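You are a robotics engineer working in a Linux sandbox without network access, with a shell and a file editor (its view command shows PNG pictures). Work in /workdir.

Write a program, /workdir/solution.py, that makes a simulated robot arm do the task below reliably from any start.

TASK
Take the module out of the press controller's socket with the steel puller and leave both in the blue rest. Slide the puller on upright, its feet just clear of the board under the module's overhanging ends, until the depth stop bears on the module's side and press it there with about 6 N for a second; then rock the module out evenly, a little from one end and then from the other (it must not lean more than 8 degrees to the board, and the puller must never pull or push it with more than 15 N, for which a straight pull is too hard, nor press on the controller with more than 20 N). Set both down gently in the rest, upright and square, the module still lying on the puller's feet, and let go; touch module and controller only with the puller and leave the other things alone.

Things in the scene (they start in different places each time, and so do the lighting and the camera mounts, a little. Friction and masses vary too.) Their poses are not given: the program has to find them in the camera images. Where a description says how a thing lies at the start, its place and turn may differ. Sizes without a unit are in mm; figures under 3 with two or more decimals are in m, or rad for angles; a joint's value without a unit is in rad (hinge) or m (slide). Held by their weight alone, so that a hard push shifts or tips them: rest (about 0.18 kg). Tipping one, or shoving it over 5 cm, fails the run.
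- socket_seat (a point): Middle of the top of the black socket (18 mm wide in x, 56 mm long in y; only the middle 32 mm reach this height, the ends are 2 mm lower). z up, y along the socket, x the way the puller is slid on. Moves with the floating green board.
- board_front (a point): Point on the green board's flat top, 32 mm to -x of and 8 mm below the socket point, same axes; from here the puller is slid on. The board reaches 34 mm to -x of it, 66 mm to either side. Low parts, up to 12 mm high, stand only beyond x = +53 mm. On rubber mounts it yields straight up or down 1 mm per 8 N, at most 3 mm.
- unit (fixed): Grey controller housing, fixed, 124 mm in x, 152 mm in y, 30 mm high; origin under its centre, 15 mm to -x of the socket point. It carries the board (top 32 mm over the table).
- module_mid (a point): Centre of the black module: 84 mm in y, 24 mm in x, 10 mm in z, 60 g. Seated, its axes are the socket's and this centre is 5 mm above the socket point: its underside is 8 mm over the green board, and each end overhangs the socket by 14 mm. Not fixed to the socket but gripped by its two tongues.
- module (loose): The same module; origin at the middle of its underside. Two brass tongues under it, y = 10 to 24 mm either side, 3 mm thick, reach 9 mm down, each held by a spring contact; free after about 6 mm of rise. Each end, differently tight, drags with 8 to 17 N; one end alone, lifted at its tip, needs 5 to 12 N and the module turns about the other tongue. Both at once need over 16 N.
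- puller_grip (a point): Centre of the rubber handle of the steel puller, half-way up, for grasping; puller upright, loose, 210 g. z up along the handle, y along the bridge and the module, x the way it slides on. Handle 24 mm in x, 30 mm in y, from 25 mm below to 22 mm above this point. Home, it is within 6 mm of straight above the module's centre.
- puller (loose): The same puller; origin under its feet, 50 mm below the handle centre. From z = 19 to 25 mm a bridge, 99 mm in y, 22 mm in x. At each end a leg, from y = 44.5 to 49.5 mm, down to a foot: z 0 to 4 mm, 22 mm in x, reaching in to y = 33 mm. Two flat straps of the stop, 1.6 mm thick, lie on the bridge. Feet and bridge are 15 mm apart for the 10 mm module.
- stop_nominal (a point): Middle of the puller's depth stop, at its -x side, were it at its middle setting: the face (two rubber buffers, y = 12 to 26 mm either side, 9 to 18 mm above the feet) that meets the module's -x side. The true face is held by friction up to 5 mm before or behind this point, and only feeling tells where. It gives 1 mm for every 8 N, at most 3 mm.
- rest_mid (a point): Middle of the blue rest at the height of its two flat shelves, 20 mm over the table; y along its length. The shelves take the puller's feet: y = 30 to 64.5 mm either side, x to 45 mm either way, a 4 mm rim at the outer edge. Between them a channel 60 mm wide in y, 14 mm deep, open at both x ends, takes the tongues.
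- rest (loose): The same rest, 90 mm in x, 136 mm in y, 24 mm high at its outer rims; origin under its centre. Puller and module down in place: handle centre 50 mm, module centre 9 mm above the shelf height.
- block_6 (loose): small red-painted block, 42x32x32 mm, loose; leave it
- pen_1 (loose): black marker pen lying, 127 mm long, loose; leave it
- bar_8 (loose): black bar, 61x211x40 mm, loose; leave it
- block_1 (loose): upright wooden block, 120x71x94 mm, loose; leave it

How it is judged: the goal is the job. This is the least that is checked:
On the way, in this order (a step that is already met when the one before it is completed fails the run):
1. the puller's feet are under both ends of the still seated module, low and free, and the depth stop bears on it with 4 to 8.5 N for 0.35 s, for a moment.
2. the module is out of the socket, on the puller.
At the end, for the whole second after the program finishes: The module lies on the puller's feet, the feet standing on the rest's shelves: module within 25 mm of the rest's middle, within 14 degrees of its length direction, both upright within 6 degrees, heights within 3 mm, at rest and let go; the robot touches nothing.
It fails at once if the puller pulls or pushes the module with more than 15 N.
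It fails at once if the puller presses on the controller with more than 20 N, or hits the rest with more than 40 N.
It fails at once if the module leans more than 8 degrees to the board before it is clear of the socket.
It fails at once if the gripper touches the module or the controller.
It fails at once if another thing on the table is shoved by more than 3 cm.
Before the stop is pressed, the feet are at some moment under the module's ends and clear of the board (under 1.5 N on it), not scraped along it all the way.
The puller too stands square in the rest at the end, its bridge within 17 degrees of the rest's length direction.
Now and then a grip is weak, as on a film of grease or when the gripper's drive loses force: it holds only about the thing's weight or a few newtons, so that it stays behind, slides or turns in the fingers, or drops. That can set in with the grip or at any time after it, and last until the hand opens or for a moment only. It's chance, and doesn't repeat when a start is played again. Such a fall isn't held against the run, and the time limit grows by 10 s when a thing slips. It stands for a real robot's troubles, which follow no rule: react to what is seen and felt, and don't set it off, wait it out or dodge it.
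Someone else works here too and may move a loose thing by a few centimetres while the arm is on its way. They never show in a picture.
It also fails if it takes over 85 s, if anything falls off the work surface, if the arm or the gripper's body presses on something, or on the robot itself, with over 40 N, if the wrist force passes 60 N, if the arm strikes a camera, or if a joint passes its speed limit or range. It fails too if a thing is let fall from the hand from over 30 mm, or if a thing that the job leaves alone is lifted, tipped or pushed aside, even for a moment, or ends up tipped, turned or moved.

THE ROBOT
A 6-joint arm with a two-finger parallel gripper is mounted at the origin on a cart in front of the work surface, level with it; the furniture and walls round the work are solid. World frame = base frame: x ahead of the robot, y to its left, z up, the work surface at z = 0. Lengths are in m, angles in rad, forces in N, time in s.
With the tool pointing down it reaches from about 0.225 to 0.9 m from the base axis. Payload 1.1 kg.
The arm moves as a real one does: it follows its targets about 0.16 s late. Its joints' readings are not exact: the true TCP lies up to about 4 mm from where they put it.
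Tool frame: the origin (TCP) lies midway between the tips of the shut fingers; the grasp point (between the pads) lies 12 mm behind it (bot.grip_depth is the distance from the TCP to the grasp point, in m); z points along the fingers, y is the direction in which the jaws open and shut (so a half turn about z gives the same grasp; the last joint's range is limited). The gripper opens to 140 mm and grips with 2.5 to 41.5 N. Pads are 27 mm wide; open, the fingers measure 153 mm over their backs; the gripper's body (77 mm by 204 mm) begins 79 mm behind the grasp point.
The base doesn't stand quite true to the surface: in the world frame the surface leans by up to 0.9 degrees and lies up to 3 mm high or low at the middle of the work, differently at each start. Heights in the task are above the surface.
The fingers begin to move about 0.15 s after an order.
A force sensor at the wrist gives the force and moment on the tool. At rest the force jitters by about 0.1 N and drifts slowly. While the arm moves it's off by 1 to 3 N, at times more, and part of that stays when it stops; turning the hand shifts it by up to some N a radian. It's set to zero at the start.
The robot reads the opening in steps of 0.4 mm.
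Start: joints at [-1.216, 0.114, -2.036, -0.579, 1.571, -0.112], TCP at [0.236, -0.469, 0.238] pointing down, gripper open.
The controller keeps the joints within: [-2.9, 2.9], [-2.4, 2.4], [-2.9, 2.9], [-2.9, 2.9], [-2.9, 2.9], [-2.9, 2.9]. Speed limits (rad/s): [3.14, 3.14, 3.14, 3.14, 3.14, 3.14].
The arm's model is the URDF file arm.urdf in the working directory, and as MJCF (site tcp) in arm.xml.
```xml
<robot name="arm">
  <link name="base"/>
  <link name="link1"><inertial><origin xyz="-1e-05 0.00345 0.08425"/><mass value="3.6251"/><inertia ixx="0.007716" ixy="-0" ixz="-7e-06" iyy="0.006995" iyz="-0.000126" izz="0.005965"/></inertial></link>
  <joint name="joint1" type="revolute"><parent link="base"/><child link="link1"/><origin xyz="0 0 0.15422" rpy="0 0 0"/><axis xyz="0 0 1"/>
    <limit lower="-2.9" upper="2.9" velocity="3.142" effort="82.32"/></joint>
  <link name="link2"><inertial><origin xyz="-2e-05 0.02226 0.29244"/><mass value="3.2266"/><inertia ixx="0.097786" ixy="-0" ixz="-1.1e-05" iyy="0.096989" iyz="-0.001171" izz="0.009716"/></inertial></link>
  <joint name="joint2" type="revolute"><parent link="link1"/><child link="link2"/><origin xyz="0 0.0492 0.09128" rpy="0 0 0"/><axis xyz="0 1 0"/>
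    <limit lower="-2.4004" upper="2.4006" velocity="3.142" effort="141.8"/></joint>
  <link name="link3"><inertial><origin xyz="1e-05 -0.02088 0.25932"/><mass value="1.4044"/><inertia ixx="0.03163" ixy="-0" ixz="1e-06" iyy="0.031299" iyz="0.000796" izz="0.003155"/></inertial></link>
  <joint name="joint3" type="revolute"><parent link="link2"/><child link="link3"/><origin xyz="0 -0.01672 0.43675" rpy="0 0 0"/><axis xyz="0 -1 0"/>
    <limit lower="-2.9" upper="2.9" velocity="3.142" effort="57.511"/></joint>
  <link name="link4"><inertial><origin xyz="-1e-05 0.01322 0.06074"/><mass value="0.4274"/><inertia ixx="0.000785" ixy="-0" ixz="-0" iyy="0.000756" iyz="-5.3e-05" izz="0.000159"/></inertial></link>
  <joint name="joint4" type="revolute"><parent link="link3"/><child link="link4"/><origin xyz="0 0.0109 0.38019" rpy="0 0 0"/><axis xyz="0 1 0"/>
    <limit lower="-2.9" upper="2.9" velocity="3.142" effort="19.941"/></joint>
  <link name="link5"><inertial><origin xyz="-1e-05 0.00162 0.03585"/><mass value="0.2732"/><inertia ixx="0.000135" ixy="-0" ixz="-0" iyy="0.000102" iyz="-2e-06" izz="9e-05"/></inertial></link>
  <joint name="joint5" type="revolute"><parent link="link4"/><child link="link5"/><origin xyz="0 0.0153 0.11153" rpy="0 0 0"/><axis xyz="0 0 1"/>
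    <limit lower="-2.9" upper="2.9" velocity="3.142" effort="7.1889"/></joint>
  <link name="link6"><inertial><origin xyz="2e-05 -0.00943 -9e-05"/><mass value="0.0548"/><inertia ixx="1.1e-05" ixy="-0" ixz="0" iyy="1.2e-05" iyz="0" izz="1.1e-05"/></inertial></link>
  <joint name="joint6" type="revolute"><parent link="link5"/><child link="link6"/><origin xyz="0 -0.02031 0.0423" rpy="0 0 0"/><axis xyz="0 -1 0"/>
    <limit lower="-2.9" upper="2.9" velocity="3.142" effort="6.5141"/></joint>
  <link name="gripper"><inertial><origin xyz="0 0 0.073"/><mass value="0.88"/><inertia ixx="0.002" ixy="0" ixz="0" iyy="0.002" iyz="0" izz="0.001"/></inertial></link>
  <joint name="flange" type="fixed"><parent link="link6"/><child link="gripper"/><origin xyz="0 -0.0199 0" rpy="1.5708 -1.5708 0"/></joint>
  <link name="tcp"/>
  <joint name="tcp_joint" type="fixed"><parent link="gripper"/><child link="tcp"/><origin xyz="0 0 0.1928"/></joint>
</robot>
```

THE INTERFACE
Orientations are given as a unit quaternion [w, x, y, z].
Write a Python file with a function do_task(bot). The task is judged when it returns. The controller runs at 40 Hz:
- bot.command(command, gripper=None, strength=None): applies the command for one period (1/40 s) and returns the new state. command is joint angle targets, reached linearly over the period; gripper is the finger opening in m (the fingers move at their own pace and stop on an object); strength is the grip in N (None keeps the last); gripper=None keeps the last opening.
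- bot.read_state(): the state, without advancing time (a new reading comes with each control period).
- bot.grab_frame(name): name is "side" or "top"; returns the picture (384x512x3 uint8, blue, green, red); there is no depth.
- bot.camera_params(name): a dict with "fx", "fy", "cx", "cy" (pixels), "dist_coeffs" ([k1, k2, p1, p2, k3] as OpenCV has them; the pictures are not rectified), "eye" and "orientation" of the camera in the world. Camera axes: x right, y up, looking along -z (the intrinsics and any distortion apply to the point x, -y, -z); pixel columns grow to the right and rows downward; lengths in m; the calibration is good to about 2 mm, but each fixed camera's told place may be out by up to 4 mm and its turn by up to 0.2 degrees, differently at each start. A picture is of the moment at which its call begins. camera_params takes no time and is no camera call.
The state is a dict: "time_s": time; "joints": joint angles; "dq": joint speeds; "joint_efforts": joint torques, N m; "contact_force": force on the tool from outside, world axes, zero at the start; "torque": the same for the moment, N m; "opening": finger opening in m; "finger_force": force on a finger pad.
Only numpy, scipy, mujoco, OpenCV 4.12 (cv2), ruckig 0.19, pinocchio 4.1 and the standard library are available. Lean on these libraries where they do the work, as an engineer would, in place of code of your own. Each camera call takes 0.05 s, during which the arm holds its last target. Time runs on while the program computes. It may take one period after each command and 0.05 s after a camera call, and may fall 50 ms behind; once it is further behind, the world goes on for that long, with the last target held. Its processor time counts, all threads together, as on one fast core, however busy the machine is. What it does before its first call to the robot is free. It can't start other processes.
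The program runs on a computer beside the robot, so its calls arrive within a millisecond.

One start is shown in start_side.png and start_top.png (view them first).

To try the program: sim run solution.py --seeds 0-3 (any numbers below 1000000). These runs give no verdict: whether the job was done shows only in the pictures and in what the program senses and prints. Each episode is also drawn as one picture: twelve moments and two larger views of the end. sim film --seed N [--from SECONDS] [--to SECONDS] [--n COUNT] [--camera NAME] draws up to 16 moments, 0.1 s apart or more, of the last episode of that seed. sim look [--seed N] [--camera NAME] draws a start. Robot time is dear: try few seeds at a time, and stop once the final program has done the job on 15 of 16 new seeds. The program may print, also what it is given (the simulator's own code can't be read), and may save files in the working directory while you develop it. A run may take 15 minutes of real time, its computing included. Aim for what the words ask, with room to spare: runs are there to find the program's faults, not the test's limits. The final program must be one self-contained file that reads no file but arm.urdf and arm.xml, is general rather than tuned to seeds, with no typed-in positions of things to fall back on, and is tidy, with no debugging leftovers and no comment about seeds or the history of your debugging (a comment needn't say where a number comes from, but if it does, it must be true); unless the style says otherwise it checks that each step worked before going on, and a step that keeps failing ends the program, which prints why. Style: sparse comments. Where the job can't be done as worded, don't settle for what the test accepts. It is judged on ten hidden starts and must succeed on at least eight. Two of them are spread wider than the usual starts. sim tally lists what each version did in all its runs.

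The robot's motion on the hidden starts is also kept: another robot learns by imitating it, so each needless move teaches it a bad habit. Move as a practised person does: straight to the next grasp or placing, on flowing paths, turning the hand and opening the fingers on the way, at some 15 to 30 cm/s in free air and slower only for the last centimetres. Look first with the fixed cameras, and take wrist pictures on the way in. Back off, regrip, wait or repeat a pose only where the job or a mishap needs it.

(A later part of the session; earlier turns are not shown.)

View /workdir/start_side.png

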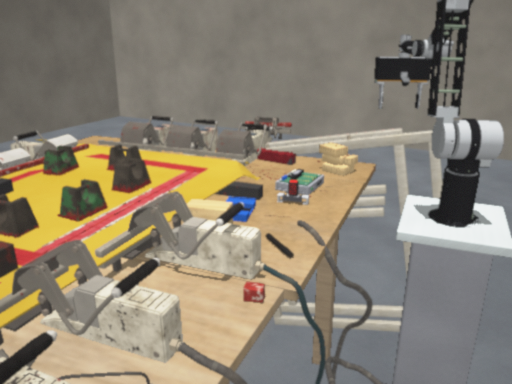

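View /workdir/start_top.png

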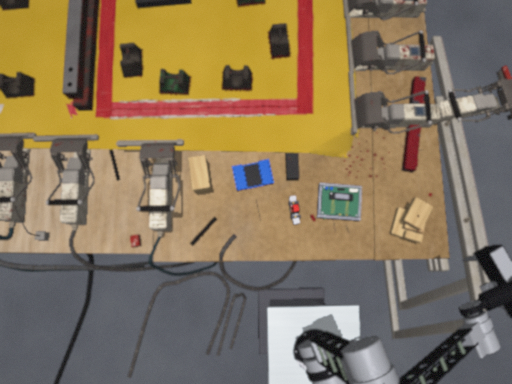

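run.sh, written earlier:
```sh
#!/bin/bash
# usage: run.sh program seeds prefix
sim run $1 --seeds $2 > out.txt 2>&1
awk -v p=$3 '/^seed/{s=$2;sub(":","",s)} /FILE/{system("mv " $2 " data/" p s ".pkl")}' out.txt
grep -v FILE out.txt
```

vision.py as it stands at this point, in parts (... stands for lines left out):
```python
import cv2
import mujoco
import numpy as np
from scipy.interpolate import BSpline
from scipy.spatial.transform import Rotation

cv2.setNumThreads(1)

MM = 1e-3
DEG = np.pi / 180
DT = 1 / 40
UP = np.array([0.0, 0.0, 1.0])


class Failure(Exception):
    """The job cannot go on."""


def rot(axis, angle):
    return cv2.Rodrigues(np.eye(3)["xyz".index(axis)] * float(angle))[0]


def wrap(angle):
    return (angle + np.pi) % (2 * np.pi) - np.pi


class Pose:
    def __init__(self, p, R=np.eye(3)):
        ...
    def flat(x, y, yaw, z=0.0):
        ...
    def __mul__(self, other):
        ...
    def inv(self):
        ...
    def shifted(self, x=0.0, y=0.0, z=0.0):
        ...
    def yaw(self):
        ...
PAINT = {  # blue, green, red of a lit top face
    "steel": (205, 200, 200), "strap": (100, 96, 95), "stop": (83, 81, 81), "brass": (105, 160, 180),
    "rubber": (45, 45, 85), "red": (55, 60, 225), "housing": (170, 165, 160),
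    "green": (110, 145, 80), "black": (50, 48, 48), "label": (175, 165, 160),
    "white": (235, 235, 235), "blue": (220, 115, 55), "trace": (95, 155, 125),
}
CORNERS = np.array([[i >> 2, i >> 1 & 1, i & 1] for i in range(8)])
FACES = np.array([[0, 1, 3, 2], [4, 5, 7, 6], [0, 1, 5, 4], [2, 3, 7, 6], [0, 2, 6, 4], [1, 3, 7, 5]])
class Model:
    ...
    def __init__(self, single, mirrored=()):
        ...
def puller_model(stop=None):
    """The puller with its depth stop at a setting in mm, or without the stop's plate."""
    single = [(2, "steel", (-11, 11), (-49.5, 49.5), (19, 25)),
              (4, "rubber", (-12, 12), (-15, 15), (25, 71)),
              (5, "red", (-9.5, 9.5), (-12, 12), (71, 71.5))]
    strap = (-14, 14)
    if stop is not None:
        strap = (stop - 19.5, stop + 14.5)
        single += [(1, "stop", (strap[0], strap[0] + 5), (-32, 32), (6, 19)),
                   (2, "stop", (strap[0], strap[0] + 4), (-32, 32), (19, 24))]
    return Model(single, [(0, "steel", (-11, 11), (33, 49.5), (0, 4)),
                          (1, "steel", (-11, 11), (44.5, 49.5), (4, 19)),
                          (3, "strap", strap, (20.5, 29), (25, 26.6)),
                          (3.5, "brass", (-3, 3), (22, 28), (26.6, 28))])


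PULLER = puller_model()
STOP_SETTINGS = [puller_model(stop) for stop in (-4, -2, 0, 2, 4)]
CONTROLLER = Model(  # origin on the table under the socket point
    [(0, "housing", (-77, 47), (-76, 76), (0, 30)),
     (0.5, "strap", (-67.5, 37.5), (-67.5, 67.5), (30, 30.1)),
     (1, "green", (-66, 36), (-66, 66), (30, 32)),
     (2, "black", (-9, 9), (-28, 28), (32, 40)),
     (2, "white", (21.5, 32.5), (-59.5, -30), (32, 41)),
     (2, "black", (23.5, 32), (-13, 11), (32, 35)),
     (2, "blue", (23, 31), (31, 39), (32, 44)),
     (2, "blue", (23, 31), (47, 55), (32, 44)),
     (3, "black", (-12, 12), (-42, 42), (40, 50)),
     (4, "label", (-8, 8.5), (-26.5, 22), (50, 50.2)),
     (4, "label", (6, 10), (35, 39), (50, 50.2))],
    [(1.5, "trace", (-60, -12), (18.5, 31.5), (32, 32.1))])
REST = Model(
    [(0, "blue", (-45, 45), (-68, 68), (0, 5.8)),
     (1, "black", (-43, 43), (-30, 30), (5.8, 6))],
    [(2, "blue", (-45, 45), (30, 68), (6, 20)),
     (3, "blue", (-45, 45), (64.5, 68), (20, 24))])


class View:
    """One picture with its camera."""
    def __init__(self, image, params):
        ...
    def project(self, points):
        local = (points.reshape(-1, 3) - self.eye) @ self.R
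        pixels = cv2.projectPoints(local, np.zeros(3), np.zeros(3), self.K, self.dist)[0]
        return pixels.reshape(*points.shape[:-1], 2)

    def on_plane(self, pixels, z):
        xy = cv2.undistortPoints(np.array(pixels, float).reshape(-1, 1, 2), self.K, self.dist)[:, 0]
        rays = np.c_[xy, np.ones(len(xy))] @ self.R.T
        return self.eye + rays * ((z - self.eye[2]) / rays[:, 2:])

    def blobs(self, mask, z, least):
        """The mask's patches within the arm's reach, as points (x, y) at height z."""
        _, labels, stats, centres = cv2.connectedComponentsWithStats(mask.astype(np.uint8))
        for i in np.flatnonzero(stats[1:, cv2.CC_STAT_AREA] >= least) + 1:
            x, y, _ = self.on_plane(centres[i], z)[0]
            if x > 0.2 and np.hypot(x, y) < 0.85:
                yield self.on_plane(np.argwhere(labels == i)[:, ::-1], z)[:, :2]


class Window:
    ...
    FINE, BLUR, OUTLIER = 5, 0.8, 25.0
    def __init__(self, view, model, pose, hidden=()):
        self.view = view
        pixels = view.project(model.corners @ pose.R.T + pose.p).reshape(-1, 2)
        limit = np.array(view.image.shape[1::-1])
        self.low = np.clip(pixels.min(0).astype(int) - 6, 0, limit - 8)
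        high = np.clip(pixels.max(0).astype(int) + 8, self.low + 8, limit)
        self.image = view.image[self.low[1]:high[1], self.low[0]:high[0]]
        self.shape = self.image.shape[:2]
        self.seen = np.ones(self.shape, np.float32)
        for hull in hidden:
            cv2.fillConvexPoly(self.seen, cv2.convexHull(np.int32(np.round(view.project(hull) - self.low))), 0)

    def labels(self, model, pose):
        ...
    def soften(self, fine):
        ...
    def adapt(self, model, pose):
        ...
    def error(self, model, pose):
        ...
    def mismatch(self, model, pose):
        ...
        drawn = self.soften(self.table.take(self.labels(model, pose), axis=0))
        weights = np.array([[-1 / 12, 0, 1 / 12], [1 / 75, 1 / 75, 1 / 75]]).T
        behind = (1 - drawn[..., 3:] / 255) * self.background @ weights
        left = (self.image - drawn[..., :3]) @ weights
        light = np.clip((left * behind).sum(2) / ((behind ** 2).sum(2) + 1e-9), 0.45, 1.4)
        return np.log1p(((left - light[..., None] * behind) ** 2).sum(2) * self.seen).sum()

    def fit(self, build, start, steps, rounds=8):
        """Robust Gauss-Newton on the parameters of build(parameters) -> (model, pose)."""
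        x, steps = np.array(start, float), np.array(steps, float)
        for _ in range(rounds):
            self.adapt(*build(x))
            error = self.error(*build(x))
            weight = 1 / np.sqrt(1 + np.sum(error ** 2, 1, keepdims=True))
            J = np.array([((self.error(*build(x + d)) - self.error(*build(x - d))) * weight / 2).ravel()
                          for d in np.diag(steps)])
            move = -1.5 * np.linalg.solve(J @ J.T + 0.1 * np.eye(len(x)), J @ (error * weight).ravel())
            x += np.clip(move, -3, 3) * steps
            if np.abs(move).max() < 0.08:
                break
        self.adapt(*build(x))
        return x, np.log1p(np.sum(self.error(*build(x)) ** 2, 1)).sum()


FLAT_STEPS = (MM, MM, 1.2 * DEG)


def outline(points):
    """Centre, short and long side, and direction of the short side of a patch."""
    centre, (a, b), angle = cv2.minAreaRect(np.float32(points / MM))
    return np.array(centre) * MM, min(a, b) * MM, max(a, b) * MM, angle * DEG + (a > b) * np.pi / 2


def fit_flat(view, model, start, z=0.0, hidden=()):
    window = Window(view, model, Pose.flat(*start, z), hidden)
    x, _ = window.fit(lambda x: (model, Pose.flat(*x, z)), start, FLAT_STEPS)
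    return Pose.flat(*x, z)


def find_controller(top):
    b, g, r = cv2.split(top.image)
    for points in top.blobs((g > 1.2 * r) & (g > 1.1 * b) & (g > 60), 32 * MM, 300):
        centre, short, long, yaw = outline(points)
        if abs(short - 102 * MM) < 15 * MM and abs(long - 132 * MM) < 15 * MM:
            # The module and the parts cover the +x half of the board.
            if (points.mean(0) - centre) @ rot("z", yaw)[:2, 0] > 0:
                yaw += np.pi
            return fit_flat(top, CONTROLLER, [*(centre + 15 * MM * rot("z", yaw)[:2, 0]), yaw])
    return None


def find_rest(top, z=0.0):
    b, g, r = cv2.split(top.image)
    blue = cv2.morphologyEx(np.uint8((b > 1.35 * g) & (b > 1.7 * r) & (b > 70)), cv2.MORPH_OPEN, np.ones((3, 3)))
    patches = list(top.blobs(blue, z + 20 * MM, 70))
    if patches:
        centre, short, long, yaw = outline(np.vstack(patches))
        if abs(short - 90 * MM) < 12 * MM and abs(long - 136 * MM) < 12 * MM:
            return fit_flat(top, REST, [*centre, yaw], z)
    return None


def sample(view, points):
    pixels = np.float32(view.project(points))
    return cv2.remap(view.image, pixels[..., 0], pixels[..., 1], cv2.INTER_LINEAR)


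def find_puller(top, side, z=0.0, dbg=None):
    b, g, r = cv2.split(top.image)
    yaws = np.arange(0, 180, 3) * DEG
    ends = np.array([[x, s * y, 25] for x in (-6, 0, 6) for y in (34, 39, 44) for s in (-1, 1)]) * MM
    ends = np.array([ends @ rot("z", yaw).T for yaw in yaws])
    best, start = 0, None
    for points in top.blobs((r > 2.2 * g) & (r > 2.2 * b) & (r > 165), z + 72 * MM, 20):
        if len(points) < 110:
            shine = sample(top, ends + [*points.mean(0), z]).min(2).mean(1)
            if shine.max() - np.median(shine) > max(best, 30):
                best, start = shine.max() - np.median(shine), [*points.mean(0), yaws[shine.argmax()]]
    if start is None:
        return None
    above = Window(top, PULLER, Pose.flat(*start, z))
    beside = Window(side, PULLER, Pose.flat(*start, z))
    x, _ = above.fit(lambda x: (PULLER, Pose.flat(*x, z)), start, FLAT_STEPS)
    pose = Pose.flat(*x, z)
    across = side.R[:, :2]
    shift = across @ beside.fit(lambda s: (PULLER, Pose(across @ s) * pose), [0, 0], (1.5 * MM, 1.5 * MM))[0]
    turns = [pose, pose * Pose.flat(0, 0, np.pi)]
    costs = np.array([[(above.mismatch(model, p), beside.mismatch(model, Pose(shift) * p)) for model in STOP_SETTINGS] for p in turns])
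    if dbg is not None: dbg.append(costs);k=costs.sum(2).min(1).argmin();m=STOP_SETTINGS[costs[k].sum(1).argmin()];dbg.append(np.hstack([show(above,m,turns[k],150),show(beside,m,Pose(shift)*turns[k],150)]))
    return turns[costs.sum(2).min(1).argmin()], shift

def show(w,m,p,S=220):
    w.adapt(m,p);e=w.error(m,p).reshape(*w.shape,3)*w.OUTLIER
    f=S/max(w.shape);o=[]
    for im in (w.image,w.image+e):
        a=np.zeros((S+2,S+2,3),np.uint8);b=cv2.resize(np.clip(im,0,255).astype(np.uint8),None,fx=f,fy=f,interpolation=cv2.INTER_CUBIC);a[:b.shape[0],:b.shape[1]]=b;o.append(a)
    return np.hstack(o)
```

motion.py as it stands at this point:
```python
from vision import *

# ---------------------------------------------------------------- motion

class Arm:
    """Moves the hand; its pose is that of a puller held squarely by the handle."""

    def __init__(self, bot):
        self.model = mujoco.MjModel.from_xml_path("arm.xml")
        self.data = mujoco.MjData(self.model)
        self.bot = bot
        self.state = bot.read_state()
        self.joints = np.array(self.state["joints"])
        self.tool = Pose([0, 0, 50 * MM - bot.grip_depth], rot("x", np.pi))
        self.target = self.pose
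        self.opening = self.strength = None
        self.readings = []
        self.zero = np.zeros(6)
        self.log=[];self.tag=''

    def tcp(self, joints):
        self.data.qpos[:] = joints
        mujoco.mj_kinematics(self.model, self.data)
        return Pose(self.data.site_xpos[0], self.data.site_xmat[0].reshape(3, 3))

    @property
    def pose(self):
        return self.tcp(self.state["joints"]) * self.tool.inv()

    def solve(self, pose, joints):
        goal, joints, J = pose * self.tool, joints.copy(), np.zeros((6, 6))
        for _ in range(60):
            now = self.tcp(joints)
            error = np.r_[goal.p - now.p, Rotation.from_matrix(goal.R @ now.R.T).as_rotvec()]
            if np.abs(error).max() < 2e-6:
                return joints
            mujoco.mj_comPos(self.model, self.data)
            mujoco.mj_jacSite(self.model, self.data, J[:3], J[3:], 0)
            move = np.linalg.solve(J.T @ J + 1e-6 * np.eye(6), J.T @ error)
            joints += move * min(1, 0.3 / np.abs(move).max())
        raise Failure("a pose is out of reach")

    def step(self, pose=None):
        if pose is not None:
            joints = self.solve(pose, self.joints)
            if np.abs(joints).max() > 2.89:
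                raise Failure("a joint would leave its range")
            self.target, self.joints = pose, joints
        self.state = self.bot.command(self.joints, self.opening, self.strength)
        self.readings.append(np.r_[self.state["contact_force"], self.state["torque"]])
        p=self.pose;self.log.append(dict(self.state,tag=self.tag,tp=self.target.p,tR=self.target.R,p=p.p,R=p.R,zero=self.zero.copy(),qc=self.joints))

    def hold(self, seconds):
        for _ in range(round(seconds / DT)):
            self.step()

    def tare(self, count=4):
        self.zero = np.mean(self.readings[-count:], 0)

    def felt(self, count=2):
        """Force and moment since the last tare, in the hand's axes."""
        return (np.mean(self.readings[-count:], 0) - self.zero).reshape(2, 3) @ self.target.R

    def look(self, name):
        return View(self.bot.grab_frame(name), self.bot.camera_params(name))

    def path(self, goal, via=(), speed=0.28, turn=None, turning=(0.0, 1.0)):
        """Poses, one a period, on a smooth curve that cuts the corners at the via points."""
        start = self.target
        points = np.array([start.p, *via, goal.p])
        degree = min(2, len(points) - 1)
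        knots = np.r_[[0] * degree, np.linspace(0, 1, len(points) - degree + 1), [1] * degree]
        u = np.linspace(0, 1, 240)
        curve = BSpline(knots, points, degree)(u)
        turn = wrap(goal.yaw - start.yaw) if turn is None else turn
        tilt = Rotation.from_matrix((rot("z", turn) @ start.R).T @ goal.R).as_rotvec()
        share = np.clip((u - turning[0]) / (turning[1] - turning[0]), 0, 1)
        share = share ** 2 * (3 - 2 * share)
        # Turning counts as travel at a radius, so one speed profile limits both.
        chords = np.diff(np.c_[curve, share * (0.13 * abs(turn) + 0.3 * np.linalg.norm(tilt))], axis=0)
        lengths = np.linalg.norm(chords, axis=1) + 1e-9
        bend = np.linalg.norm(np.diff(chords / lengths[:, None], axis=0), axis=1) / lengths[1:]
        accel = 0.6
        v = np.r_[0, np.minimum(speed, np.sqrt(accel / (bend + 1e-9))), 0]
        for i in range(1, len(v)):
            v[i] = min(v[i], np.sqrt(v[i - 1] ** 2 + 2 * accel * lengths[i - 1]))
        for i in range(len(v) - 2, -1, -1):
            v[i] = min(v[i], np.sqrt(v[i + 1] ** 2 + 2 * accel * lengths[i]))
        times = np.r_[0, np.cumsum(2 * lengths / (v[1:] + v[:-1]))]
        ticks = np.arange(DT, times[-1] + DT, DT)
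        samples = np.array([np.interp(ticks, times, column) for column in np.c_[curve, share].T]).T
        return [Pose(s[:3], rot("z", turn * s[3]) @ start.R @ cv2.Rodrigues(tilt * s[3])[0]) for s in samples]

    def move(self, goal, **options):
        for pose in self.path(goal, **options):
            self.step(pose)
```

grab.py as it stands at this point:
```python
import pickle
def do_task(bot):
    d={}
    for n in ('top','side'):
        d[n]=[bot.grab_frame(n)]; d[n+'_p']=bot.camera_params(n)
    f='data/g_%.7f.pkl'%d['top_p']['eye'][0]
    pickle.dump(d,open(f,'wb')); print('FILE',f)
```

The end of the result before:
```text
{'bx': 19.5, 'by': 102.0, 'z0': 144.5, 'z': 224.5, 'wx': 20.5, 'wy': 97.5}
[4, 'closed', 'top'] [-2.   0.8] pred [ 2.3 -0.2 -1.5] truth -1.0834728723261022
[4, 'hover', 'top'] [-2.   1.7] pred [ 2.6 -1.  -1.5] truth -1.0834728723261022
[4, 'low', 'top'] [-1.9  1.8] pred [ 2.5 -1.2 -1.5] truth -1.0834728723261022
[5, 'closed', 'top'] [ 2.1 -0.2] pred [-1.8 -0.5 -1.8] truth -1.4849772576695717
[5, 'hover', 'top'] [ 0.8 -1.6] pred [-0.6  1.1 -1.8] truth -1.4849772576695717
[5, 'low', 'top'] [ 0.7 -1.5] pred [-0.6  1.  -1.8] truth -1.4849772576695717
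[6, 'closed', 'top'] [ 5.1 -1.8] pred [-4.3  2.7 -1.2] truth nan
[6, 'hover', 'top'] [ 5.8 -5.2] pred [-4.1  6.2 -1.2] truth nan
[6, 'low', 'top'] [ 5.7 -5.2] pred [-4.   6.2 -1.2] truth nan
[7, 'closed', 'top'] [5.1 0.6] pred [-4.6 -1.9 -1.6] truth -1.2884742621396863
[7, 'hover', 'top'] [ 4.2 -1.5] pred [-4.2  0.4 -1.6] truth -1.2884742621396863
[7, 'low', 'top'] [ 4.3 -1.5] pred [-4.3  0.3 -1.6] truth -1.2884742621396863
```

```bash
cd /workdir; python3 - <<'E'
s=open('vision.py').read()
head=s[:s.index('FLAT_STEPS =')]
head=head.replace('''class Failure(Exception):
    """The job cannot go on."""
''','''class Failure(Exception):
    """The job cannot go on."""


class Slip(Exception):
    """The puller is no longer held firmly where it was gripped."""
''').replace('''(20, 24))])
''','''(20, 24))])
HAND = Model(  # the gripper's body, in the frame of a held puller
    [(0, "black", (-21, 21), (-102, 102), (143, 231)),
     (1, "white", (-20, 20), (-97, 97), (231, 231.3))])
''').replace('''    def blobs(''','''    def sample(self, points, image=None):
        pixels = np.float32(self.project(points))
        return cv2.remap(self.image if image is None else image, pixels[..., 0], pixels[..., 1], cv2.INTER_LINEAR)

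    def unhidden(self, hulls):
        seen = np.ones(self.image.shape[:2], np.float32)
        for hull in hulls:
            cv2.fillConvexPoly(seen, cv2.convexHull(np.int32(np.round(self.project(hull)))), 0)
        return seen

    def blobs(''').replace('''        self.seen = np.ones(self.shape, np.float32)
        for hull in hidden:
            cv2.fillConvexPoly(self.seen, cv2.convexHull(np.int32(np.round(view.project(hull) - self.low))), 0)
''','''        self.seen = view.unhidden(hidden)[self.low[1]:high[1], self.low[0]:high[0]]
''').replace('''        local = (points.reshape(-1, 3) - self.eye) @ self.R
        pixels''','''        local = (points.reshape(-1, 3) - self.eye) @ self.R
        pixels''')
open('solution.py','w').write('"""Take the module out of the controller with the puller and leave both in the rest."""\n'+head+'''FLAT_STEPS = (MM, MM, 1.2 * DEG)


def fit_flat(view, model, start, z, hidden=()):
    window = Window(view, model, Pose.flat(*start, z), hidden)
    return Pose.flat(*window.fit(model, lambda x: Pose.flat(*x, z), start, FLAT_STEPS), z)


def fit_shift(view, model, pose, axes, hidden=()):
    """How far along the two axes the thing appears to lie from the given pose."""
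    window = Window(view, model, pose, hidden)
    return axes @ window.fit(model, lambda x: Pose(axes @ x) * pose, (0, 0), (1.5 * MM, 1.5 * MM))


def find_controller(top):
    b, g, r = cv2.split(top.image)
    green = np.uint8((g > 1.1 * r) & (g > 1.08 * b) & (g > 45))
    green = cv2.morphologyEx(cv2.medianBlur(green, 3), cv2.MORPH_CLOSE, np.ones((5, 5)))
    for points in top.blobs(green, BOARD, 300):
        centre, sides, angle = cv2.minAreaRect(np.float32(points / MM))
        centre, yaw = np.array(centre) * MM, angle * DEG + (sides[0] > sides[1]) * np.pi / 2
        if np.abs(np.sort(sides) - (100, 130)).max() < 16:
            # The module and the other parts hide more of the green on the +x half.
            greenness = top.sample(np.c_[points, np.full(len(points), BOARD)][None], g - (b + r) / 2)[0]
            if (np.average(points, 0, np.maximum(greenness, 0)) - centre) @ rot("z", yaw)[:2, 0] > 0:
                yaw += np.pi
            return fit_flat(top, CONTROLLER, [*(centre + 15 * MM * rot("z", yaw)[:2, 0]), yaw], 0.0)
    return None


def find_rest(top, z=0.0, hidden=()):
    b, g, r = cv2.split(top.image)
    blue = cv2.morphologyEx(np.uint8((b > 1.3 * g) & (b > 1.5 * r) & (b > 60)), cv2.MORPH_OPEN, np.ones((3, 3)))
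    patches = sorted(top.blobs(blue, z + SHELF, 45), key=len)
    if not patches:
        return None
    grid = np.dstack([*np.mgrid[-36:37, -36:37] * 4 * MM, np.zeros((73, 73))])
    ground = grid + [*patches[-1].mean(0), z + SHELF]
    votes = top.sample(ground, (np.float32(blue) * 1.5 - 0.5) * top.unhidden(hidden))
    best, start = 60, None
    for yaw in np.arange(0, 180, 5) * DEG:
        x, y, _ = np.abs(grid[15:-15, 15:-15] @ rot("z", yaw) / MM).transpose(2, 0, 1)
        score = cv2.matchTemplate(votes, np.float32((x < 45) & (y > 30) & (y < 68)), cv2.TM_CCORR)
        i, j = np.unravel_index(score.argmax(), score.shape)
        if score[i, j] > best:
            best, start = score[i, j], [*ground[i + 21, j + 21, :2], yaw]
    return start and fit_flat(top, REST, start, z, hidden)


def find_puller(top, z=0.0, hidden=()):
    """The upright puller, by its red cap between two bright ends; it may face either way."""
    b, g, r = cv2.split(top.image)
    yaws = np.arange(0, 180, 3) * DEG
    ends = np.array([[x, s * y, 25] for s in (-1, 1) for x in (-6, 0, 6) for y in (34, 39, 44)]) * MM
    ends = np.array([ends @ rot("z", yaw).T for yaw in yaws])
    best, start = 25, None
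    for points in top.blobs((r > 2 * g) & (r > 2 * b) & (r > 145), z + 72 * MM, 18):
        shine = top.sample(ends + [*points.mean(0), z]).min(2).reshape(len(yaws), 2, -1).mean(2).min(1)
        if len(points) < 110 and shine.max() - np.median(shine) > best:
            best, start = shine.max() - np.median(shine), [*points.mean(0), yaws[shine.argmax()]]
    return start and fit_flat(top, PULLER, start, z, hidden)


def face_puller(top, side, pose, side_shift):
    """The pose turned so that the stop is at -x, and how clearly the pictures say so."""
    above, beside = Window(top, PULLER, pose), Window(side, PULLER, Pose(side_shift) * pose)
    turns = [pose, pose.turned("z", np.pi)]
    costs = [min(above.mismatch(model, turn) + beside.mismatch(model, Pose(side_shift) * turn)
                 for model in STOP_SETTINGS) for turn in turns]
    return turns[np.argmin(costs)], np.ptp(costs)


''')
s=open('solution.py').read()
a=s.index('    def fit(self');b=s.index('FLAT_STEPS =')
s=s[:a]+'''    def fit(self, model, place, start, steps):
        """Robust Gauss-Newton on the parameters of the pose place(parameters)."""
        x, steps = np.array(start, float), np.array(steps, float)
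        for _ in range(8):
            self.adapt(model, place(x))
            error = self.error(model, place(x))
            weight = 1 / np.sqrt(1 + np.sum(error ** 2, 1, keepdims=True))
            J = np.array([((self.error(model, place(x + d)) - self.error(model, place(x - d))) * weight / 2).ravel()
                          for d in np.diag(steps)])
            move = -1.5 * np.linalg.solve(J @ J.T + 0.1 * np.eye(len(x)), J @ (error * weight).ravel())
            x += np.clip(move, -3, 3) * steps
            if np.abs(move).max() < 0.08:
                break
        return x


'''+s[b:]
s=s.replace('''    @property
    def yaw''','''    def turned(self, axis, angle):
        return Pose(self.p, self.R @ rot(axis, angle))

    def at_height(self, z):
        return Pose([*self.p[:2], z], self.R)

    @property
    def yaw''').replace('UP = np.array([0.0, 0.0, 1.0])\n','''BOARD = 32 * MM  # heights over the table
SHELF = 20 * MM
TRAVEL = 68 * MM  # of the feet while carrying
FRONT = -39 * MM  # where the puller comes down, in x from the socket
GRIP = 41.0
PRESS = 6.0
PULL_LIMIT = 11.5
ROCK_ANGLE = 3.0 * DEG
ROCK_RATE = 5.0 * DEG
WRIST_RANGE = 2.82
''')
s+='''# ---------------------------------------------------------------- motion

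def base_angle(p):
    """Joint 1 for a hand that points down at p."""
    return np.arctan2(p[1], p[0]) - np.arcsin(0.05868 / np.hypot(p[0], p[1]))


def wrist_angle(pose, twist):
    """Joint 6 for holding a puller at the pose with the hand twisted against it."""
    return wrap(base_angle(pose.p) - pose.yaw - twist)


def ease(share):
    share = np.clip(share, 0, 1)
    return share ** 2 * (3 - 2 * share)


def beyond(value, band):
    return value - np.clip(value, -band, band)


class Arm:
    """Moves the hand. Its poses are those of a puller held squarely by the handle."""

    ACCEL = 0.7

    def __init__(self, bot):
        self.model = mujoco.MjModel.from_xml_path("arm.xml")
        self.data = mujoco.MjData(self.model)
        self.bot = bot
        self.state = bot.read_state()
        self.joints = np.array(self.state["joints"])
        self.stride = np.zeros(6)
        self.opening = self.strength = self.held_width = None
        self.readings = [np.zeros(6)]
        self.zero = np.zeros(6)
        self.set_twist(0.0)

    def set_twist(self, twist):
        self.twist = twist
        self.tool = Pose.flat(0, 0, twist, 50 * MM - self.bot.grip_depth).turned("x", np.pi)
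        self.target = self.tcp(self.joints) * self.tool.inv()

    def tcp(self, joints):
        self.data.qpos[:] = joints
        mujoco.mj_kinematics(self.model, self.data)
        return Pose(self.data.site_xpos[0], self.data.site_xmat[0].reshape(3, 3))

    @property
    def pose(self):
        return self.tcp(self.state["joints"]) * self.tool.inv()

    def solve(self, pose):
        goal, joints, J = pose * self.tool, self.joints.copy(), np.zeros((6, 6))
        for _ in range(20):
            now = self.tcp(joints)
            error = np.r_[goal.p - now.p, Rotation.from_matrix(goal.R @ now.R.T).as_rotvec()]
            if np.abs(error).max() < 2e-6 and np.all(np.abs(joints) < self.model.jnt_range[:, 1] - 0.01):
                return joints
            mujoco.mj_comPos(self.model, self.data)
            mujoco.mj_jacSite(self.model, self.data, J[:3], J[3:], 0)
            joints += np.linalg.solve(J.T @ J + 1e-6 * np.eye(6), J.T @ error)
        raise Failure("a pose is out of the arm's reach")

    def step(self, pose=None):
        joints = self.joints if pose is None else self.solve(pose)
        self.target, self.stride, self.joints = pose or self.target, joints - self.joints, joints
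        self.state = self.bot.command(joints, self.opening, self.strength)
        self.readings.append(np.r_[self.state["contact_force"], self.state["torque"]])

    def hold(self, seconds):
        for _ in range(round(seconds / DT)):
            self.step()

    def brake(self):
        stride = self.stride
        for share in np.linspace(1, 0, 2 + min(10, int(15 * np.abs(stride).max() / DT)))[1:]:
            self.step(self.tcp(np.clip(self.joints + share * stride, -2.88, 2.88)) * self.tool.inv())

    def tare(self):
        self.zero = np.mean(self.readings[-4:], 0)

    def felt(self, count=2):
        """Force and moment since the last tare, in the puller's axes."""
        return (np.mean(self.readings[-count:], 0) - self.zero).reshape(2, 3) @ self.target.R

    def support(self):
        return self.felt()[0, 2]

    def thrust(self):
        """Push along x at the stop's height; the moment shows it with less drift than the force."""
        force, moment = self.felt()
        return 0.8 * moment[1] / 0.218 - 0.2 * force[0]

    def look(self, name):
        self.state = self.bot.read_state()
        return View(self.bot.grab_frame(name), self.bot.camera_params(name))

    def hulls(self):
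        """Point sets round the links and, last, the gripper's body and what it holds."""
        pose, cube = self.pose, 2.0 * CORNERS - 1
        links = [np.vstack([self.data.xpos[a] + cube * size, self.data.xpos[b] + cube * size])
                 for a, b, size in ((3, 4, 0.045), (4, 6, 0.03))]
        hand = [cube * [25, 105, 46] + [0, 0, 187], cube * [26, 52, 70] + [0, 0, 70]]
        return links + [box * MM @ pose.R.T + pose.p for box in hand]

    def sight_error(self, top):
        """Where the top camera sees the hand, less where the joints put it."""
        error = fit_shift(top, HAND, self.pose, np.eye(3)[:, :2], self.hulls()[:2])
        return error if np.linalg.norm(error) < 15 * MM else np.zeros(3)

    def path(self, goal, via=(), speed=0.28, turning=(0.0, 1.0)):
        """Poses, one a period, on a smooth curve that cuts the corners at the via points."""
        start = self.target
        points = np.array([start.p, *via, goal.p])
        degree = min(2, len(points) - 1)
        knots = np.r_[[0] * degree, np.linspace(0, 1, len(points) - degree + 1), [1] * degree]
        u = np.linspace(0, 1, 240)
        curve = BSpline(knots, points, degree)(u)
        share = ease((u - turning[0]) / (turning[1] - turning[0]))
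        angles = np.array([[wrist_angle(end, self.twist), *Rotation.from_matrix(rot("z", -end.yaw) @ end.R).as_rotvec()]
                           for end in (start, goal)])
        angles = angles[0] + share[:, None] * (angles[1] - angles[0])
        # Turning counts as travel at a radius, so one speed profile limits both.
        chords = np.diff(np.c_[curve, 0.125 * angles], axis=0)
        lengths = np.linalg.norm(chords, axis=1) + 1e-9
        bend = np.linalg.norm(np.diff(chords / lengths[:, None], axis=0), axis=1) / lengths[1:]
        v = np.r_[0, np.clip(np.sqrt(self.ACCEL / (bend + 1e-9)), 0.04, speed), 0]
        for i in range(1, len(v)):
            v[i] = min(v[i], np.sqrt(v[i - 1] ** 2 + 2 * self.ACCEL * lengths[i - 1]))
        for i in range(len(v) - 2, -1, -1):
            v[i] = min(v[i], np.sqrt(v[i + 1] ** 2 + 2 * self.ACCEL * lengths[i]))
        times = np.r_[0, np.cumsum(2 * lengths / (v[1:] + v[:-1]))]
        ticks = np.arange(DT, times[-1] + DT, DT)
        samples = np.array([np.interp(ticks, times, column) for column in np.c_[curve, angles].T]).T
        return [Pose(s[:3], rot("z", base_angle(s) - s[3] - self.twist) @ tilt)
                for s, tilt in zip(samples, Rotation.from_rotvec(samples[:, 4:]).as_matrix())]

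    def arch(self, goal, height):
        """A path up to the height, across and down to the goal."""
        a, b = self.target.at_height(height).p, goal.at_height(height).p
        lead = (b - a) * min(0.4, 0.07 / (np.linalg.norm(b - a) + 1e-9))
        return self.path(goal, [a, a + lead, b - lead, b], turning=(0.1, 0.9))

    def follow(self, path, check=None):
        for pose in path:
            self.step(pose)
            if check:
                check()

    def move(self, goal, speed=0.28, check=None):
        self.follow(self.path(goal, speed=speed), check)

    def move_until(self, goal, speed, touched, check=None):
        """Stop short of the goal, where the hand then is, if something is touched."""
        for pose in self.path(goal, speed=speed):
            self.step(pose)
            if check:
                check()
            if touched():
                way = goal.p - self.pose.p
                way /= np.linalg.norm(way)
                self.step(Pose(pose.p + 0.7 * way * ((self.pose.p - pose.p) @ way), pose.R))
                return True
        return False

    def close(self, width=30 * MM):
        self.opening, self.strength, self.held_width = 0.0, GRIP, width
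        for _ in range(40):
            before = self.state["opening"]
            self.step()
            if self.state["finger_force"] > 2 and abs(self.state["opening"] - before) < 0.2 * MM:
                break
        if abs(self.state["opening"] - width) > 2.5 * MM:
            raise Slip("the fingers did not close squarely on the handle")

    def open(self):
        self.opening, self.held_width = 60 * MM, None
        for _ in range(40):
            self.step()
            if self.state["opening"] > 42 * MM:
                return
        raise Failure("the fingers do not open")

    @property
    def holding(self):
        return self.held_width is not None and abs(self.state["opening"] - self.held_width) <= 2.5 * MM

    @property
    def firm(self):
        return self.holding and self.state["finger_force"] > 0.92 * GRIP

    def check_held(self):
        if not self.holding:
            raise Slip("the puller has left the fingers")

    def check_firm(self):
        self.check_held()
        if not self.firm:
            raise Slip("the grip has gone weak")


# ---------------------------------------------------------------- the job

class Job:
    def __init__(self, bot):
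        self.arm = Arm(bot)
        top, side = self.arm.look("top"), self.arm.look("side")
        self.eye = top.eye
        self.controller, self.rest = find_controller(top), find_rest(top)
        if self.controller is None or self.rest is None:
            raise Failure("the controller or the rest is not to be seen")
        self.socket = self.controller.at_height(BOARD)  # the hand's pose with the feet on the board, centred
        self.error = np.zeros(3)  # the top camera's, against the arm
        self.off_centre = 0.0  # of the handle in the fingers, along x
        self.stop_at = 0.0  # x from the socket at which the stop was felt
        self.on_board = self.pressed = self.freed = False
        self.locate_puller(top, side)

    def run(self):
        arm = self.arm
        for _ in range(6):
            try:
                if not arm.holding:
                    self.pick_up()
                if not self.freed:
                    if not self.on_board:
                        self.bring_to_board()
                    if not self.pressed:
                        if not self.slide_on():
                            self.put_back_reversed()
                            continue
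                        self.press()
                    self.rock()
                self.put_in_rest()
                return
            except Slip as slip:
                print(f"Recovering: {slip}.")
                self.recover()
        raise Failure("the grip on the puller keeps failing")

    def locate_puller(self, top, side):
        pose = find_puller(top)
        if pose is not None and self.floor_under(pose):
            pose = find_puller(top, self.floor_under(pose))
        if pose is None:
            raise Failure("the puller is not to be seen standing upright")
        self.side_shift = fit_shift(side, PULLER, pose, side.R[:, :2])
        self.puller, clarity = face_puller(top, side, pose, self.side_shift)
        self.facing_sure = clarity > 45

    def floor_under(self, pose):
        for thing, half, height in ((self.controller.shifted(-15 * MM), (62, 76), BOARD), (self.rest, (45, 68), SHELF)):
            if np.all(np.abs((thing.inv() * pose).p[:2]) < np.multiply(half, MM)):
                return height
        return 0.0

    def from_socket(self, pose):
        return (self.socket.inv() * pose).p

    def reach_for(self, pose):
        """The hand's pose that brings the held puller to a pose seen from above."""
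        return (Pose(-self.error) * pose).shifted(-self.off_centre)

    # -- picking up

    def pick_up(self):
        arm = self.arm
        for _ in range(4):
            twist = self.choose_twist()
            crosswise = twist is None
            if crosswise:
                twist = min(-np.pi / 2, np.pi / 2, key=lambda t: abs(wrist_angle(self.puller, t) - arm.joints[5]))
            arm.set_twist(twist)
            if not self.approach():
                self.look_again()
                continue
            if crosswise:
                self.turn_on_the_spot()
            arm.close()
            return
        raise Failure("the fingers cannot be brought round the handle")

    def choose_twist(self):
        """The grip that serves at the puller and at the socket with the least wrist travel, if any."""
        travel = {}
        for twist in (0.0, np.pi):
            angles = [wrist_angle(pose, twist) for pose in (self.puller, self.controller)]
            if np.abs(angles).max() < WRIST_RANGE:
                last = wrist_angle(self.rest_facing(twist, angles[1]), twist)
                travel[twist] = np.abs(np.diff([self.arm.joints[5], *angles, last])).sum()
        return min(travel, key=travel.get, default=None)

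    def rest_facing(self, twist, wrist):
        ways = [way for way in (self.rest, self.rest.turned("z", np.pi)) if abs(wrist_angle(way, twist)) < WRIST_RANGE]
        return min(ways, key=lambda way: abs(wrist_angle(way, twist) - wrist))

    def approach(self):
        """Bring the open fingers round the handle, watching that it stays where it was."""
        arm = self.arm
        arm.opening = 70 * MM
        above = self.puller.shifted(z=55 * MM)
        path = arm.path(above, [self.puller.shifted(z=0.12).p], turning=(0.0, 0.75))
        far = sum(np.linalg.norm((pose.p - above.p)[:2]) > 0.125 for pose in path)
        arm.follow(path[:far])
        path = path[far:]
        seen = find_puller(arm.look("top"), self.puller.p[2], arm.hulls()) if far > 20 else None
        if seen is not None:
            shift, turn = seen.p - self.puller.p, wrap(2 * (seen.yaw - self.puller.yaw)) / 2
            if np.linalg.norm(shift) > 2 * MM or abs(turn) > 2 * DEG:
                wrist = wrist_angle(self.puller, arm.twist) + base_angle(seen.p) - base_angle(self.puller.p) - turn
                self.puller = Pose(shift) * self.puller.turned("z", turn)
                if abs(wrist) > WRIST_RANGE:
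                    arm.brake()
                    return False
                shares = ease(np.linspace(0, 1, len(path)))
                path = [Pose(shift * s) * pose.turned("z", turn * s) for pose, s in zip(path, shares)]
        arm.follow(path)
        if not self.still_there(arm.look("side")):
            return False
        self.error, self.off_centre = arm.sight_error(arm.look("top")), 0.0
        arm.tare()
        if arm.move_until(self.reach_for(self.puller), 0.09, lambda: arm.support() > 7):
            return False
        arm.hold(0.05)
        return True

    def still_there(self, side):
        pose = Pose(self.side_shift) * self.puller
        _, green, red = side.sample(pose.shifted(z=71.5 * MM).p[None, None])[0, 0]
        return red > 1.5 * green and np.linalg.norm(fit_shift(side, PULLER, pose, side.R[:, :2])) < 3.5 * MM

    def turn_on_the_spot(self):
        """Turn a puller that faces the wrist's dead angle out of it, holding it crosswise."""
        arm = self.arm
        wrist = wrist_angle(self.puller, 0.0)
        arm.close(24 * MM)
        self.puller = self.puller.turned("z", wrist - np.sign(wrist) * (WRIST_RANGE - 0.15))
        place = self.reach_for(self.puller)
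        arm.follow(arm.path(place, [place.shifted(z=10 * MM).p], 0.15, (0.1, 0.9)), arm.check_firm)
        arm.open()
        arm.set_twist(0.0)
        arm.move(place)
        arm.hold(0.05)

    def look_again(self):
        """Draw the hand out of the top camera's sight of the puller and find it afresh."""
        arm = self.arm
        arm.open()
        here = arm.target
        over = here.at_height(max(here.p[2] + 20 * MM, 0.13))
        swing = max(0.0, 0.17 / np.hypot(*here.p[:2]) + min(0.0, base_angle(here.p) - base_angle(self.puller.p)))
        aside = Pose.flat(0, 0, -max(swing, 0.17 / np.hypot(*here.p[:2]))) * Pose.flat(*over.p[:2], over.yaw, over.p[2])
        arm.follow(arm.path(aside, [over.p, over.p + 0.3 * (aside.p - over.p)]))
        arm.hold(0.1)
        self.locate_puller(arm.look("top"), arm.look("side"))

    # -- at the controller

    def bring_to_board(self):
        arm = self.arm
        front = self.reach_for(self.controller).shifted(FRONT, z=BOARD + 8 * MM)
        arm.follow(arm.arch(front, TRAVEL), arm.check_firm)
        self.find_board(arm.check_firm)
        if self.socket.p[2] > BOARD + 6 * MM:
            raise Slip("the puller has slid down in the fingers")

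    def find_board(self, check):
        """Feel for the board, and learn from the touch its height and which way it leans."""
        arm = self.arm
        arm.hold(0.275)
        arm.tare()
        self.error = arm.sight_error(arm.look("top"))
        goal = self.reach_for(self.controller).shifted(FRONT, z=BOARD - 10 * MM)
        arm.move(goal.at_height(arm.target.p[2] - MM), 0.02, check)
        if not arm.move_until(goal, 0.009, lambda: arm.support() > 1.5, check):
            raise Slip("the board was not felt under the feet")
        arm.hold(0.2)
        force, moment = arm.felt(6)
        height = arm.pose.p[2] + arm.support() / 8 * MM
        roll = 0.6 * DEG * np.clip(moment[0] / (45 * MM * max(force[2], 1.5)), -1, 1)
        seen = self.controller.at_height(BOARD + 10 * MM).p
        parallax = (self.eye - seen) / (self.eye - seen)[2] * np.clip(height - BOARD, -6 * MM, 6 * MM)
        self.socket = self.reach_for(Pose(parallax) * self.controller)
        self.socket = self.socket.at_height(height - 49 * MM * abs(roll)).turned("x", roll)
        self.on_board = True

    def slide_on(self):
        """Slide on until the stop is felt; False if the puller proves to face backwards."""
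        arm = self.arm
        clearance = 1.7 * MM
        x = self.from_socket(arm.target)[0]
        for attempt in range(5):
            arm.move(self.socket.shifted(x, z=clearance), 0.03, arm.check_firm)
            arm.hold(0.35)
            arm.tare()
            if not arm.move_until(self.socket.shifted(12 * MM, z=clearance), 0.014,
                                  lambda: arm.thrust() > 0.9, arm.check_firm):
                raise Slip("the stop met no resistance")
            x = self.from_socket(arm.pose)[0]
            if x > -13 * MM:
                self.stop_at = x
                return True
            arm.hold(0.1)
            if not self.facing_sure and (x < -26 * MM or attempt == 2):
                return False
            # A leg or a foot has met the module's side; the moment tells at which end.
            self.socket = self.socket.shifted(y=np.sign(arm.felt(4)[1, 2]) * 2.2 * MM)
            clearance = max(clearance - 0.3 * MM, 0.9 * MM)
            x -= 3 * MM
        raise Failure("the puller's legs do not pass the module's ends")

    def put_back_reversed(self):
        """Stand a backward puller where it came from, side on, ready for the other grip."""
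        arm = self.arm
        print("Recovering: the puller faces backwards.")
        arm.move(arm.target.shifted(-6 * MM))
        self.on_board = False
        self.puller = Pose.flat(*self.puller.p[:2], base_angle(self.puller.p) + np.pi / 2, self.puller.p[2])
        arm.follow(arm.arch(self.reach_for(self.puller).shifted(z=4 * MM), TRAVEL), arm.check_firm)
        self.lower(self.puller.p[2], 0.01)
        arm.open()
        arm.move(arm.target.shifted(z=55 * MM))
        self.puller, self.facing_sure = self.puller.turned("z", np.pi), True

    def press(self):
        arm = self.arm
        steady = 0.0
        for _ in range(round(6 / DT)):
            thrust = arm.thrust()
            arm.step(arm.target.shifted(np.clip(0.4 * (PRESS - thrust), -2, 2) * MM * DT))
            arm.check_firm()
            if self.from_socket(arm.pose)[0] > self.stop_at + 3.5 * MM:
                break
            steady = steady + DT if abs(thrust - PRESS) < 1 else 0.0
            if steady >= 1:
                self.pressed = True
                return
        raise Slip("the puller gives way in the fingers instead of pressing")

    def rock(self):
        """Lift the ends in turn, each about the other's tongue, rising only while the pull allows."""
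        arm = self.arm
        x, y, z = self.from_socket(arm.target)
        roll, way, slack, loaded = 0.0, 1, 1.0, False
        for _ in range(round(25 / DT)):
            force = arm.felt(3)[0]
            pull = -force[2]
            loaded |= pull > 3.5
            slack = slack + DT if pull < 2 else 0.0
            if slack > 0.15:
                roll -= np.clip(roll, -ROCK_RATE * DT, ROCK_RATE * DT)
                rise = 5 * MM if loaded else 3 * MM
            else:
                way = -way if way * roll >= ROCK_ANGLE else way
                roll += way * ROCK_RATE * DT
                rise = min(16 * MM * ROCK_RATE, 0.4 * MM * (PULL_LIMIT - np.linalg.norm(force)))
            x -= 0.4 * MM * beyond(arm.thrust(), 0.6) * DT
            y += 0.3 * MM * beyond(force[1], 1.0) * DT
            z += rise * DT
            arm.step(self.socket.shifted(x, y, z).turned("x", roll))
            arm.check_firm()
            if z > 15 * MM and loaded and slack > 0.5:
                self.freed, self.on_board = True, False
                return
            if z > (18 if loaded else 13) * MM:
                raise Slip("the hand rises but the module does not")
        raise Failure("the module does not come free within the allowed pull")

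    # -- putting down

    def put_in_rest(self):
        arm = self.arm
        self.rest = find_rest(arm.look("top"), hidden=arm.hulls()) or self.rest
        above = self.reach_for(self.rest_facing(arm.twist, arm.joints[5])).at_height(SHELF + 18 * MM)
        for pose in arm.arch(above, TRAVEL + 5 * MM):
            sinking = pose.p[2] < arm.target.p[2] - 0.1 * MM
            arm.step(pose)
            arm.check_held()
            if sinking and not arm.firm:  # it may hang lower than it was gripped
                arm.brake()
                break
        arm.hold(0.15)
        top = arm.look("top")
        self.error = arm.sight_error(top)
        seen = find_rest(top, hidden=arm.hulls())
        if seen and (np.linalg.norm(seen.p - self.rest.p) > 4 * MM or abs(np.sin(seen.yaw - self.rest.yaw)) > 0.07):
            self.rest = seen
        place = self.reach_for(self.rest_facing(arm.twist, arm.joints[5]))
        arm.move(place.at_height(arm.target.p[2] - 7 * MM), 0.15, arm.check_held)
        if not self.lower(SHELF, 0.009):
            raise Slip("the rest was not felt under the feet")
        arm.open()
        arm.move(arm.target.shifted(z=60 * MM))
        arm.hold(0.2)

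    def lower(self, floor, speed):
        """Lower the puller until the surface near the given height bears it."""
        arm = self.arm
        arm.hold(0.25)
        arm.tare()
        return arm.move_until(arm.target.at_height(floor - 9 * MM), speed, lambda: arm.support() > 1.8, arm.check_held)

    # -- mishaps

    def recover(self):
        arm = self.arm
        arm.brake()
        try:
            arm.check_held()
            self.regrip()
        except Slip:
            self.look_again()
            x, y, _ = (self.controller.inv() * self.puller).p
            self.on_board = -24 * MM < x < 12 * MM and abs(y) < 6 * MM
            if self.on_board:
                self.puller, self.freed = Pose(self.puller.p, self.controller.R), False
            self.pressed &= self.on_board or self.freed

    def regrip(self):
        """Stand the puller on the nearest safe place, open the fingers and grip it afresh."""
        arm = self.arm
        if self.freed:
            raise Failure("the puller cannot be stood in the rest")
        if self.on_board:
            x, y, z = self.from_socket(arm.target)
            arm.move(self.socket.shifted(x, y, max(z - 1.5 * MM, 0)), 0.01)
            arm.move_until(self.socket.shifted(x, y, 0), 0.009, lambda: arm.support() > 2, arm.check_held)
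        else:
            home, front = self.reach_for(self.puller), self.reach_for(self.controller).shifted(FRONT)
            grasp = min(home, front, key=lambda pose: np.linalg.norm((pose.p - arm.target.p)[:2]))
            arm.move(grasp.at_height(arm.target.p[2]), 0.15, arm.check_held)
            if grasp is front:
                self.find_board(arm.check_held)
            else:
                arm.tare()
                arm.move_until(home, 0.03, lambda: arm.support() > 3, arm.check_held)
        if self.on_board:
            if self.socket.p[2] > BOARD + 6 * MM:
                self.socket = self.socket.at_height(BOARD)
            x, y, _ = self.from_socket(arm.target)
            grasp = self.socket.shifted(min(x, self.stop_at), y)
        arm.open()
        arm.move(grasp, 0.06)
        arm.hold(0.1)
        arm.close()


def do_task(bot):
    try:
        Job(bot).run()
    except Failure as failure:
        print(f"Stopped: {failure}.")
'''
s=s.replace('''        swing = max(0.0, 0.17 / np.hypot(*here.p[:2]) + min(0.0, base_angle(here.p) - base_angle(self.puller.p)))
        aside = Pose.flat(0, 0, -max(swing, 0.17 / np.hypot(*here.p[:2]))) *''','''        aside = Pose.flat(0, 0, -0.17 / np.hypot(*here.p[:2])) *''')
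open('solution.py','w').write(s)
E
cat > dev_tail.py <<'E'

import pickle
np.set_printoptions(precision=1,suppress=True,linewidth=200)
LOG=[];PICS=[];TAG=[''];J=[]
_step=Arm.step
def step(self,pose=None):
    _step(self,pose);p=self.pose
    LOG.append(dict(self.state,tag=TAG[0],tp=self.target.p,tR=self.target.R,p=p.p,R=p.R,zero=self.zero.copy(),F=self.felt(2)[0]))
Arm.step=step
def look(self,name):
    self.state=self.bot.read_state();im=self.bot.grab_frame(name);pa=self.bot.camera_params(name);p=self.pose
    PICS.append((TAG[0],name,im,pa,p.p,p.R,self.hulls()));return View(im,pa)
Arm.look=look
def wrapm(n):
    f=getattr(Job,n)
    def g(self,*a):
        old=TAG[0];TAG[0]=n;k=len(LOG);J[:]=[self];r='EXC'
        try:r=f(self,*a);return r
        finally:
            TAG[0]=old;F=np.array([l['F'] for l in LOG[k:]]+[np.zeros(3)]);x=''
            if n in('locate_puller','approach'):x=f'{self.puller.p*1e3} {self.puller.yaw/DEG:.0f} sure {self.facing_sure} tw {self.arm.twist:.1f} err {self.error*1e3}'
            if n=='find_board':x=f'z {self.socket.p[2]*1e3:.1f} roll {self.socket.R[2,1]/DEG:.2f} err {self.error*1e3}'
            if n in('slide_on','press','regrip'):x=self.from_socket(self.arm.pose)*1e3
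            if n=='rock':
                z=[self.from_socket(Pose(l['p']))*1e3 for l in LOG[k:] if l['F'][2]<-2.5]
                if z:x=f'first {z[0]} last {z[-1]} peak {np.linalg.norm(F,axis=1).max():.1f}'
            if n=='lower':x=f'z {self.arm.pose.p[2]*1e3:.1f} err {self.error*1e3}'
            print(f"{self.arm.state['time_s']:.1f} {n} {'' if r is None else r} Fz {F[:,2].min():.1f}..{F[:,2].max():.1f} Fx {F[:,0].min():.1f}",x)
    setattr(Job,n,g)
for n in 'locate_puller approach turn_on_the_spot find_board slide_on press rock lower regrip look_again'.split():wrapm(n)
_do=do_task
def do_task(bot):
    try:
        _do(bot)
        TAG[0]='end';J[0].arm.look('top');J[0].arm.look('side')
    finally:
        f='data/g_%.7f.pkl'%bot.camera_params('top')['eye'][0];pickle.dump(dict(log=LOG,pics=PICS),open(f,'wb'));print('FILE',f)
E
cat > dev.sh <<'E'
cat solution.py dev_tail.py $2 > dev.py; ./run.sh dev.py $1 d | grep -v -e drawn -e printed: | sed 's/(forces smoothed.*limit)//'
E
chmod +x dev.sh; ./dev.sh 0-3
```

```text
seed 0: ran (26.62 s, 0.15 s of it while the program computed)
  peaks : {'wrist_N': 8.72, 'joint_speed': 0.7}
    0.1 locate_puller  Fz 0.0..0.0 Fx 0.0 [450.3  20.    0. ] 133 sure True tw 0.0 err [0. 0. 0.]
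    4.0 approach True Fz -1.5..1.1 Fx -4.3 [450.3  20.    0. ] 133 sure True tw 0.0 err [4.7 0.4 0. ]
    8.3 find_board  Fz -3.2..4.3 Fx -3.3 z 31.4 roll 0.44 err [ 4.4 -0.2  0. ]
    11.9 slide_on True Fz -0.7..4.3 Fx -2.2 [1.7 0.  1.3]
    13.8 press  Fz -0.1..1.3 Fx -5.7 [2.4 0.1 1.2]
    20.3 rock  Fz -6.5..0.3 Fx -5.7 first [2.3 0.1 2.6] last [1.3 0.9 9.9] peak 6.7
    24.2 lower True Fz -1.2..3.3 Fx -0.5 z 22.4 err [4.7 1.6 0. ]
seed 1: ran (26.15 s, 0.2 s of it while the program computed)
  peaks : {'wrist_N': 10.32, 'joint_speed': 0.63}
    0.1 locate_puller  Fz 0.0..0.0 Fx 0.0 [477.6 -65.7   0. ] 99 sure True tw 0.0 err [0. 0. 0.]
    3.7 approach True Fz -1.4..2.7 Fx -1.1 [477.6 -65.7   0. ] 99 sure True tw 0.0 err [-0.4  4.4  0. ]
    7.7 find_board  Fz -3.5..3.4 Fx -0.7 z 30.7 roll 0.10 err [-0.9  4.5  0. ]
    10.9 slide_on True Fz -0.7..3.6 Fx -1.8 [-3.2  0.   1.5]
    12.9 press  Fz 0.0..1.3 Fx -5.3 [-2.5  0.   1.4]
    19.3 rock  Fz -9.1..0.6 Fx -5.3 first [-2.6  0.1  2. ] last [-3.5  0.6  9.8] peak 9.3
    23.7 lower True Fz -1.3..3.9 Fx -1.0 z 19.2 err [-0.6  5.4  0. ]
seed 2: ran (29.47 s, 0.27 s of it while the program computed)
  peaks : {'wrist_N': 10.0, 'joint_speed': 0.69}; upsets: ['puller was moved 19 mm at 2.2 s']
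    0.1 locate_puller  Fz 0.0..0.0 Fx 0.0 [483.4   2.4   0. ] 159 sure True tw 0.0 err [0. 0. 0.]
    2.7 approach False Fz -1.9..1.3 Fx -1.4 [483.4   2.4   0. ] 159 sure True tw 3.1 err [0. 0. 0.]
    4.4 locate_puller  Fz 0.0..0.0 Fx 0.0 [500.6  -6.6   0. ] 160 sure True tw 3.1 err [0. 0. 0.]
    4.4 look_again  Fz -1.2..1.3 Fx -1.8 
    6.5 approach True Fz -1.3..1.0 Fx -1.2 [500.6  -6.6   0. ] 160 sure True tw 3.1 err [5.3 0.6 0. ]
    10.8 find_board  Fz -2.9..4.5 Fx -0.9 z 31.2 roll 0.60 err [ 5.7 -0.5  0. ]
    14.2 slide_on True Fz -0.7..4.7 Fx -1.5 [-1.3  0.   1.5]
    16.0 press  Fz 0.0..1.6 Fx -5.5 [-0.5  0.1  1.5]
    22.6 rock  Fz -8.5..0.9 Fx -5.5 first [-0.7  0.1  2.1] last [-1.3  0.  10.6] peak 8.5
    27.0 lower True Fz -1.0..4.1 Fx -1.0 z 22.6 err [5.  2.5 0. ]
seed 3: ran (24.78 s, 0.13 s of it while the program computed)
  peaks : {'wrist_N': 11.28, 'joint_speed': 0.55}; upsets: ['puller was moved 25 mm at 1.4 s']
    0.1 locate_puller  Fz 0.0..0.0 Fx 0.0 [445.8 -70.1   0. ] 51 sure True tw 0.0 err [0. 0. 0.]
    3.4 approach True Fz -1.9..1.2 Fx -1.7 [433.5 -48.6   0. ] 51 sure True tw 0.0 err [ 3.2 -2.9  0. ]
    6.8 find_board  Fz -3.2..4.5 Fx -1.0 z 33.8 roll 0.36 err [ 2.9 -3.5  0. ]
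    10.1 slide_on True Fz -0.5..4.5 Fx -2.1 [-1.9  0.   1.5]
    12.0 press  Fz 0.0..2.3 Fx -5.8 [-1.2  0.   1.4]
    18.9 rock  Fz -9.3..1.6 Fx -5.8 first [-1.5  0.1  2.1] last [-2.2  0.4 10.9] peak 9.4
    22.3 lower True Fz -0.9..3.8 Fx -0.9 z 23.1 err [ 2.1 -2.   0. ]
4 run
```

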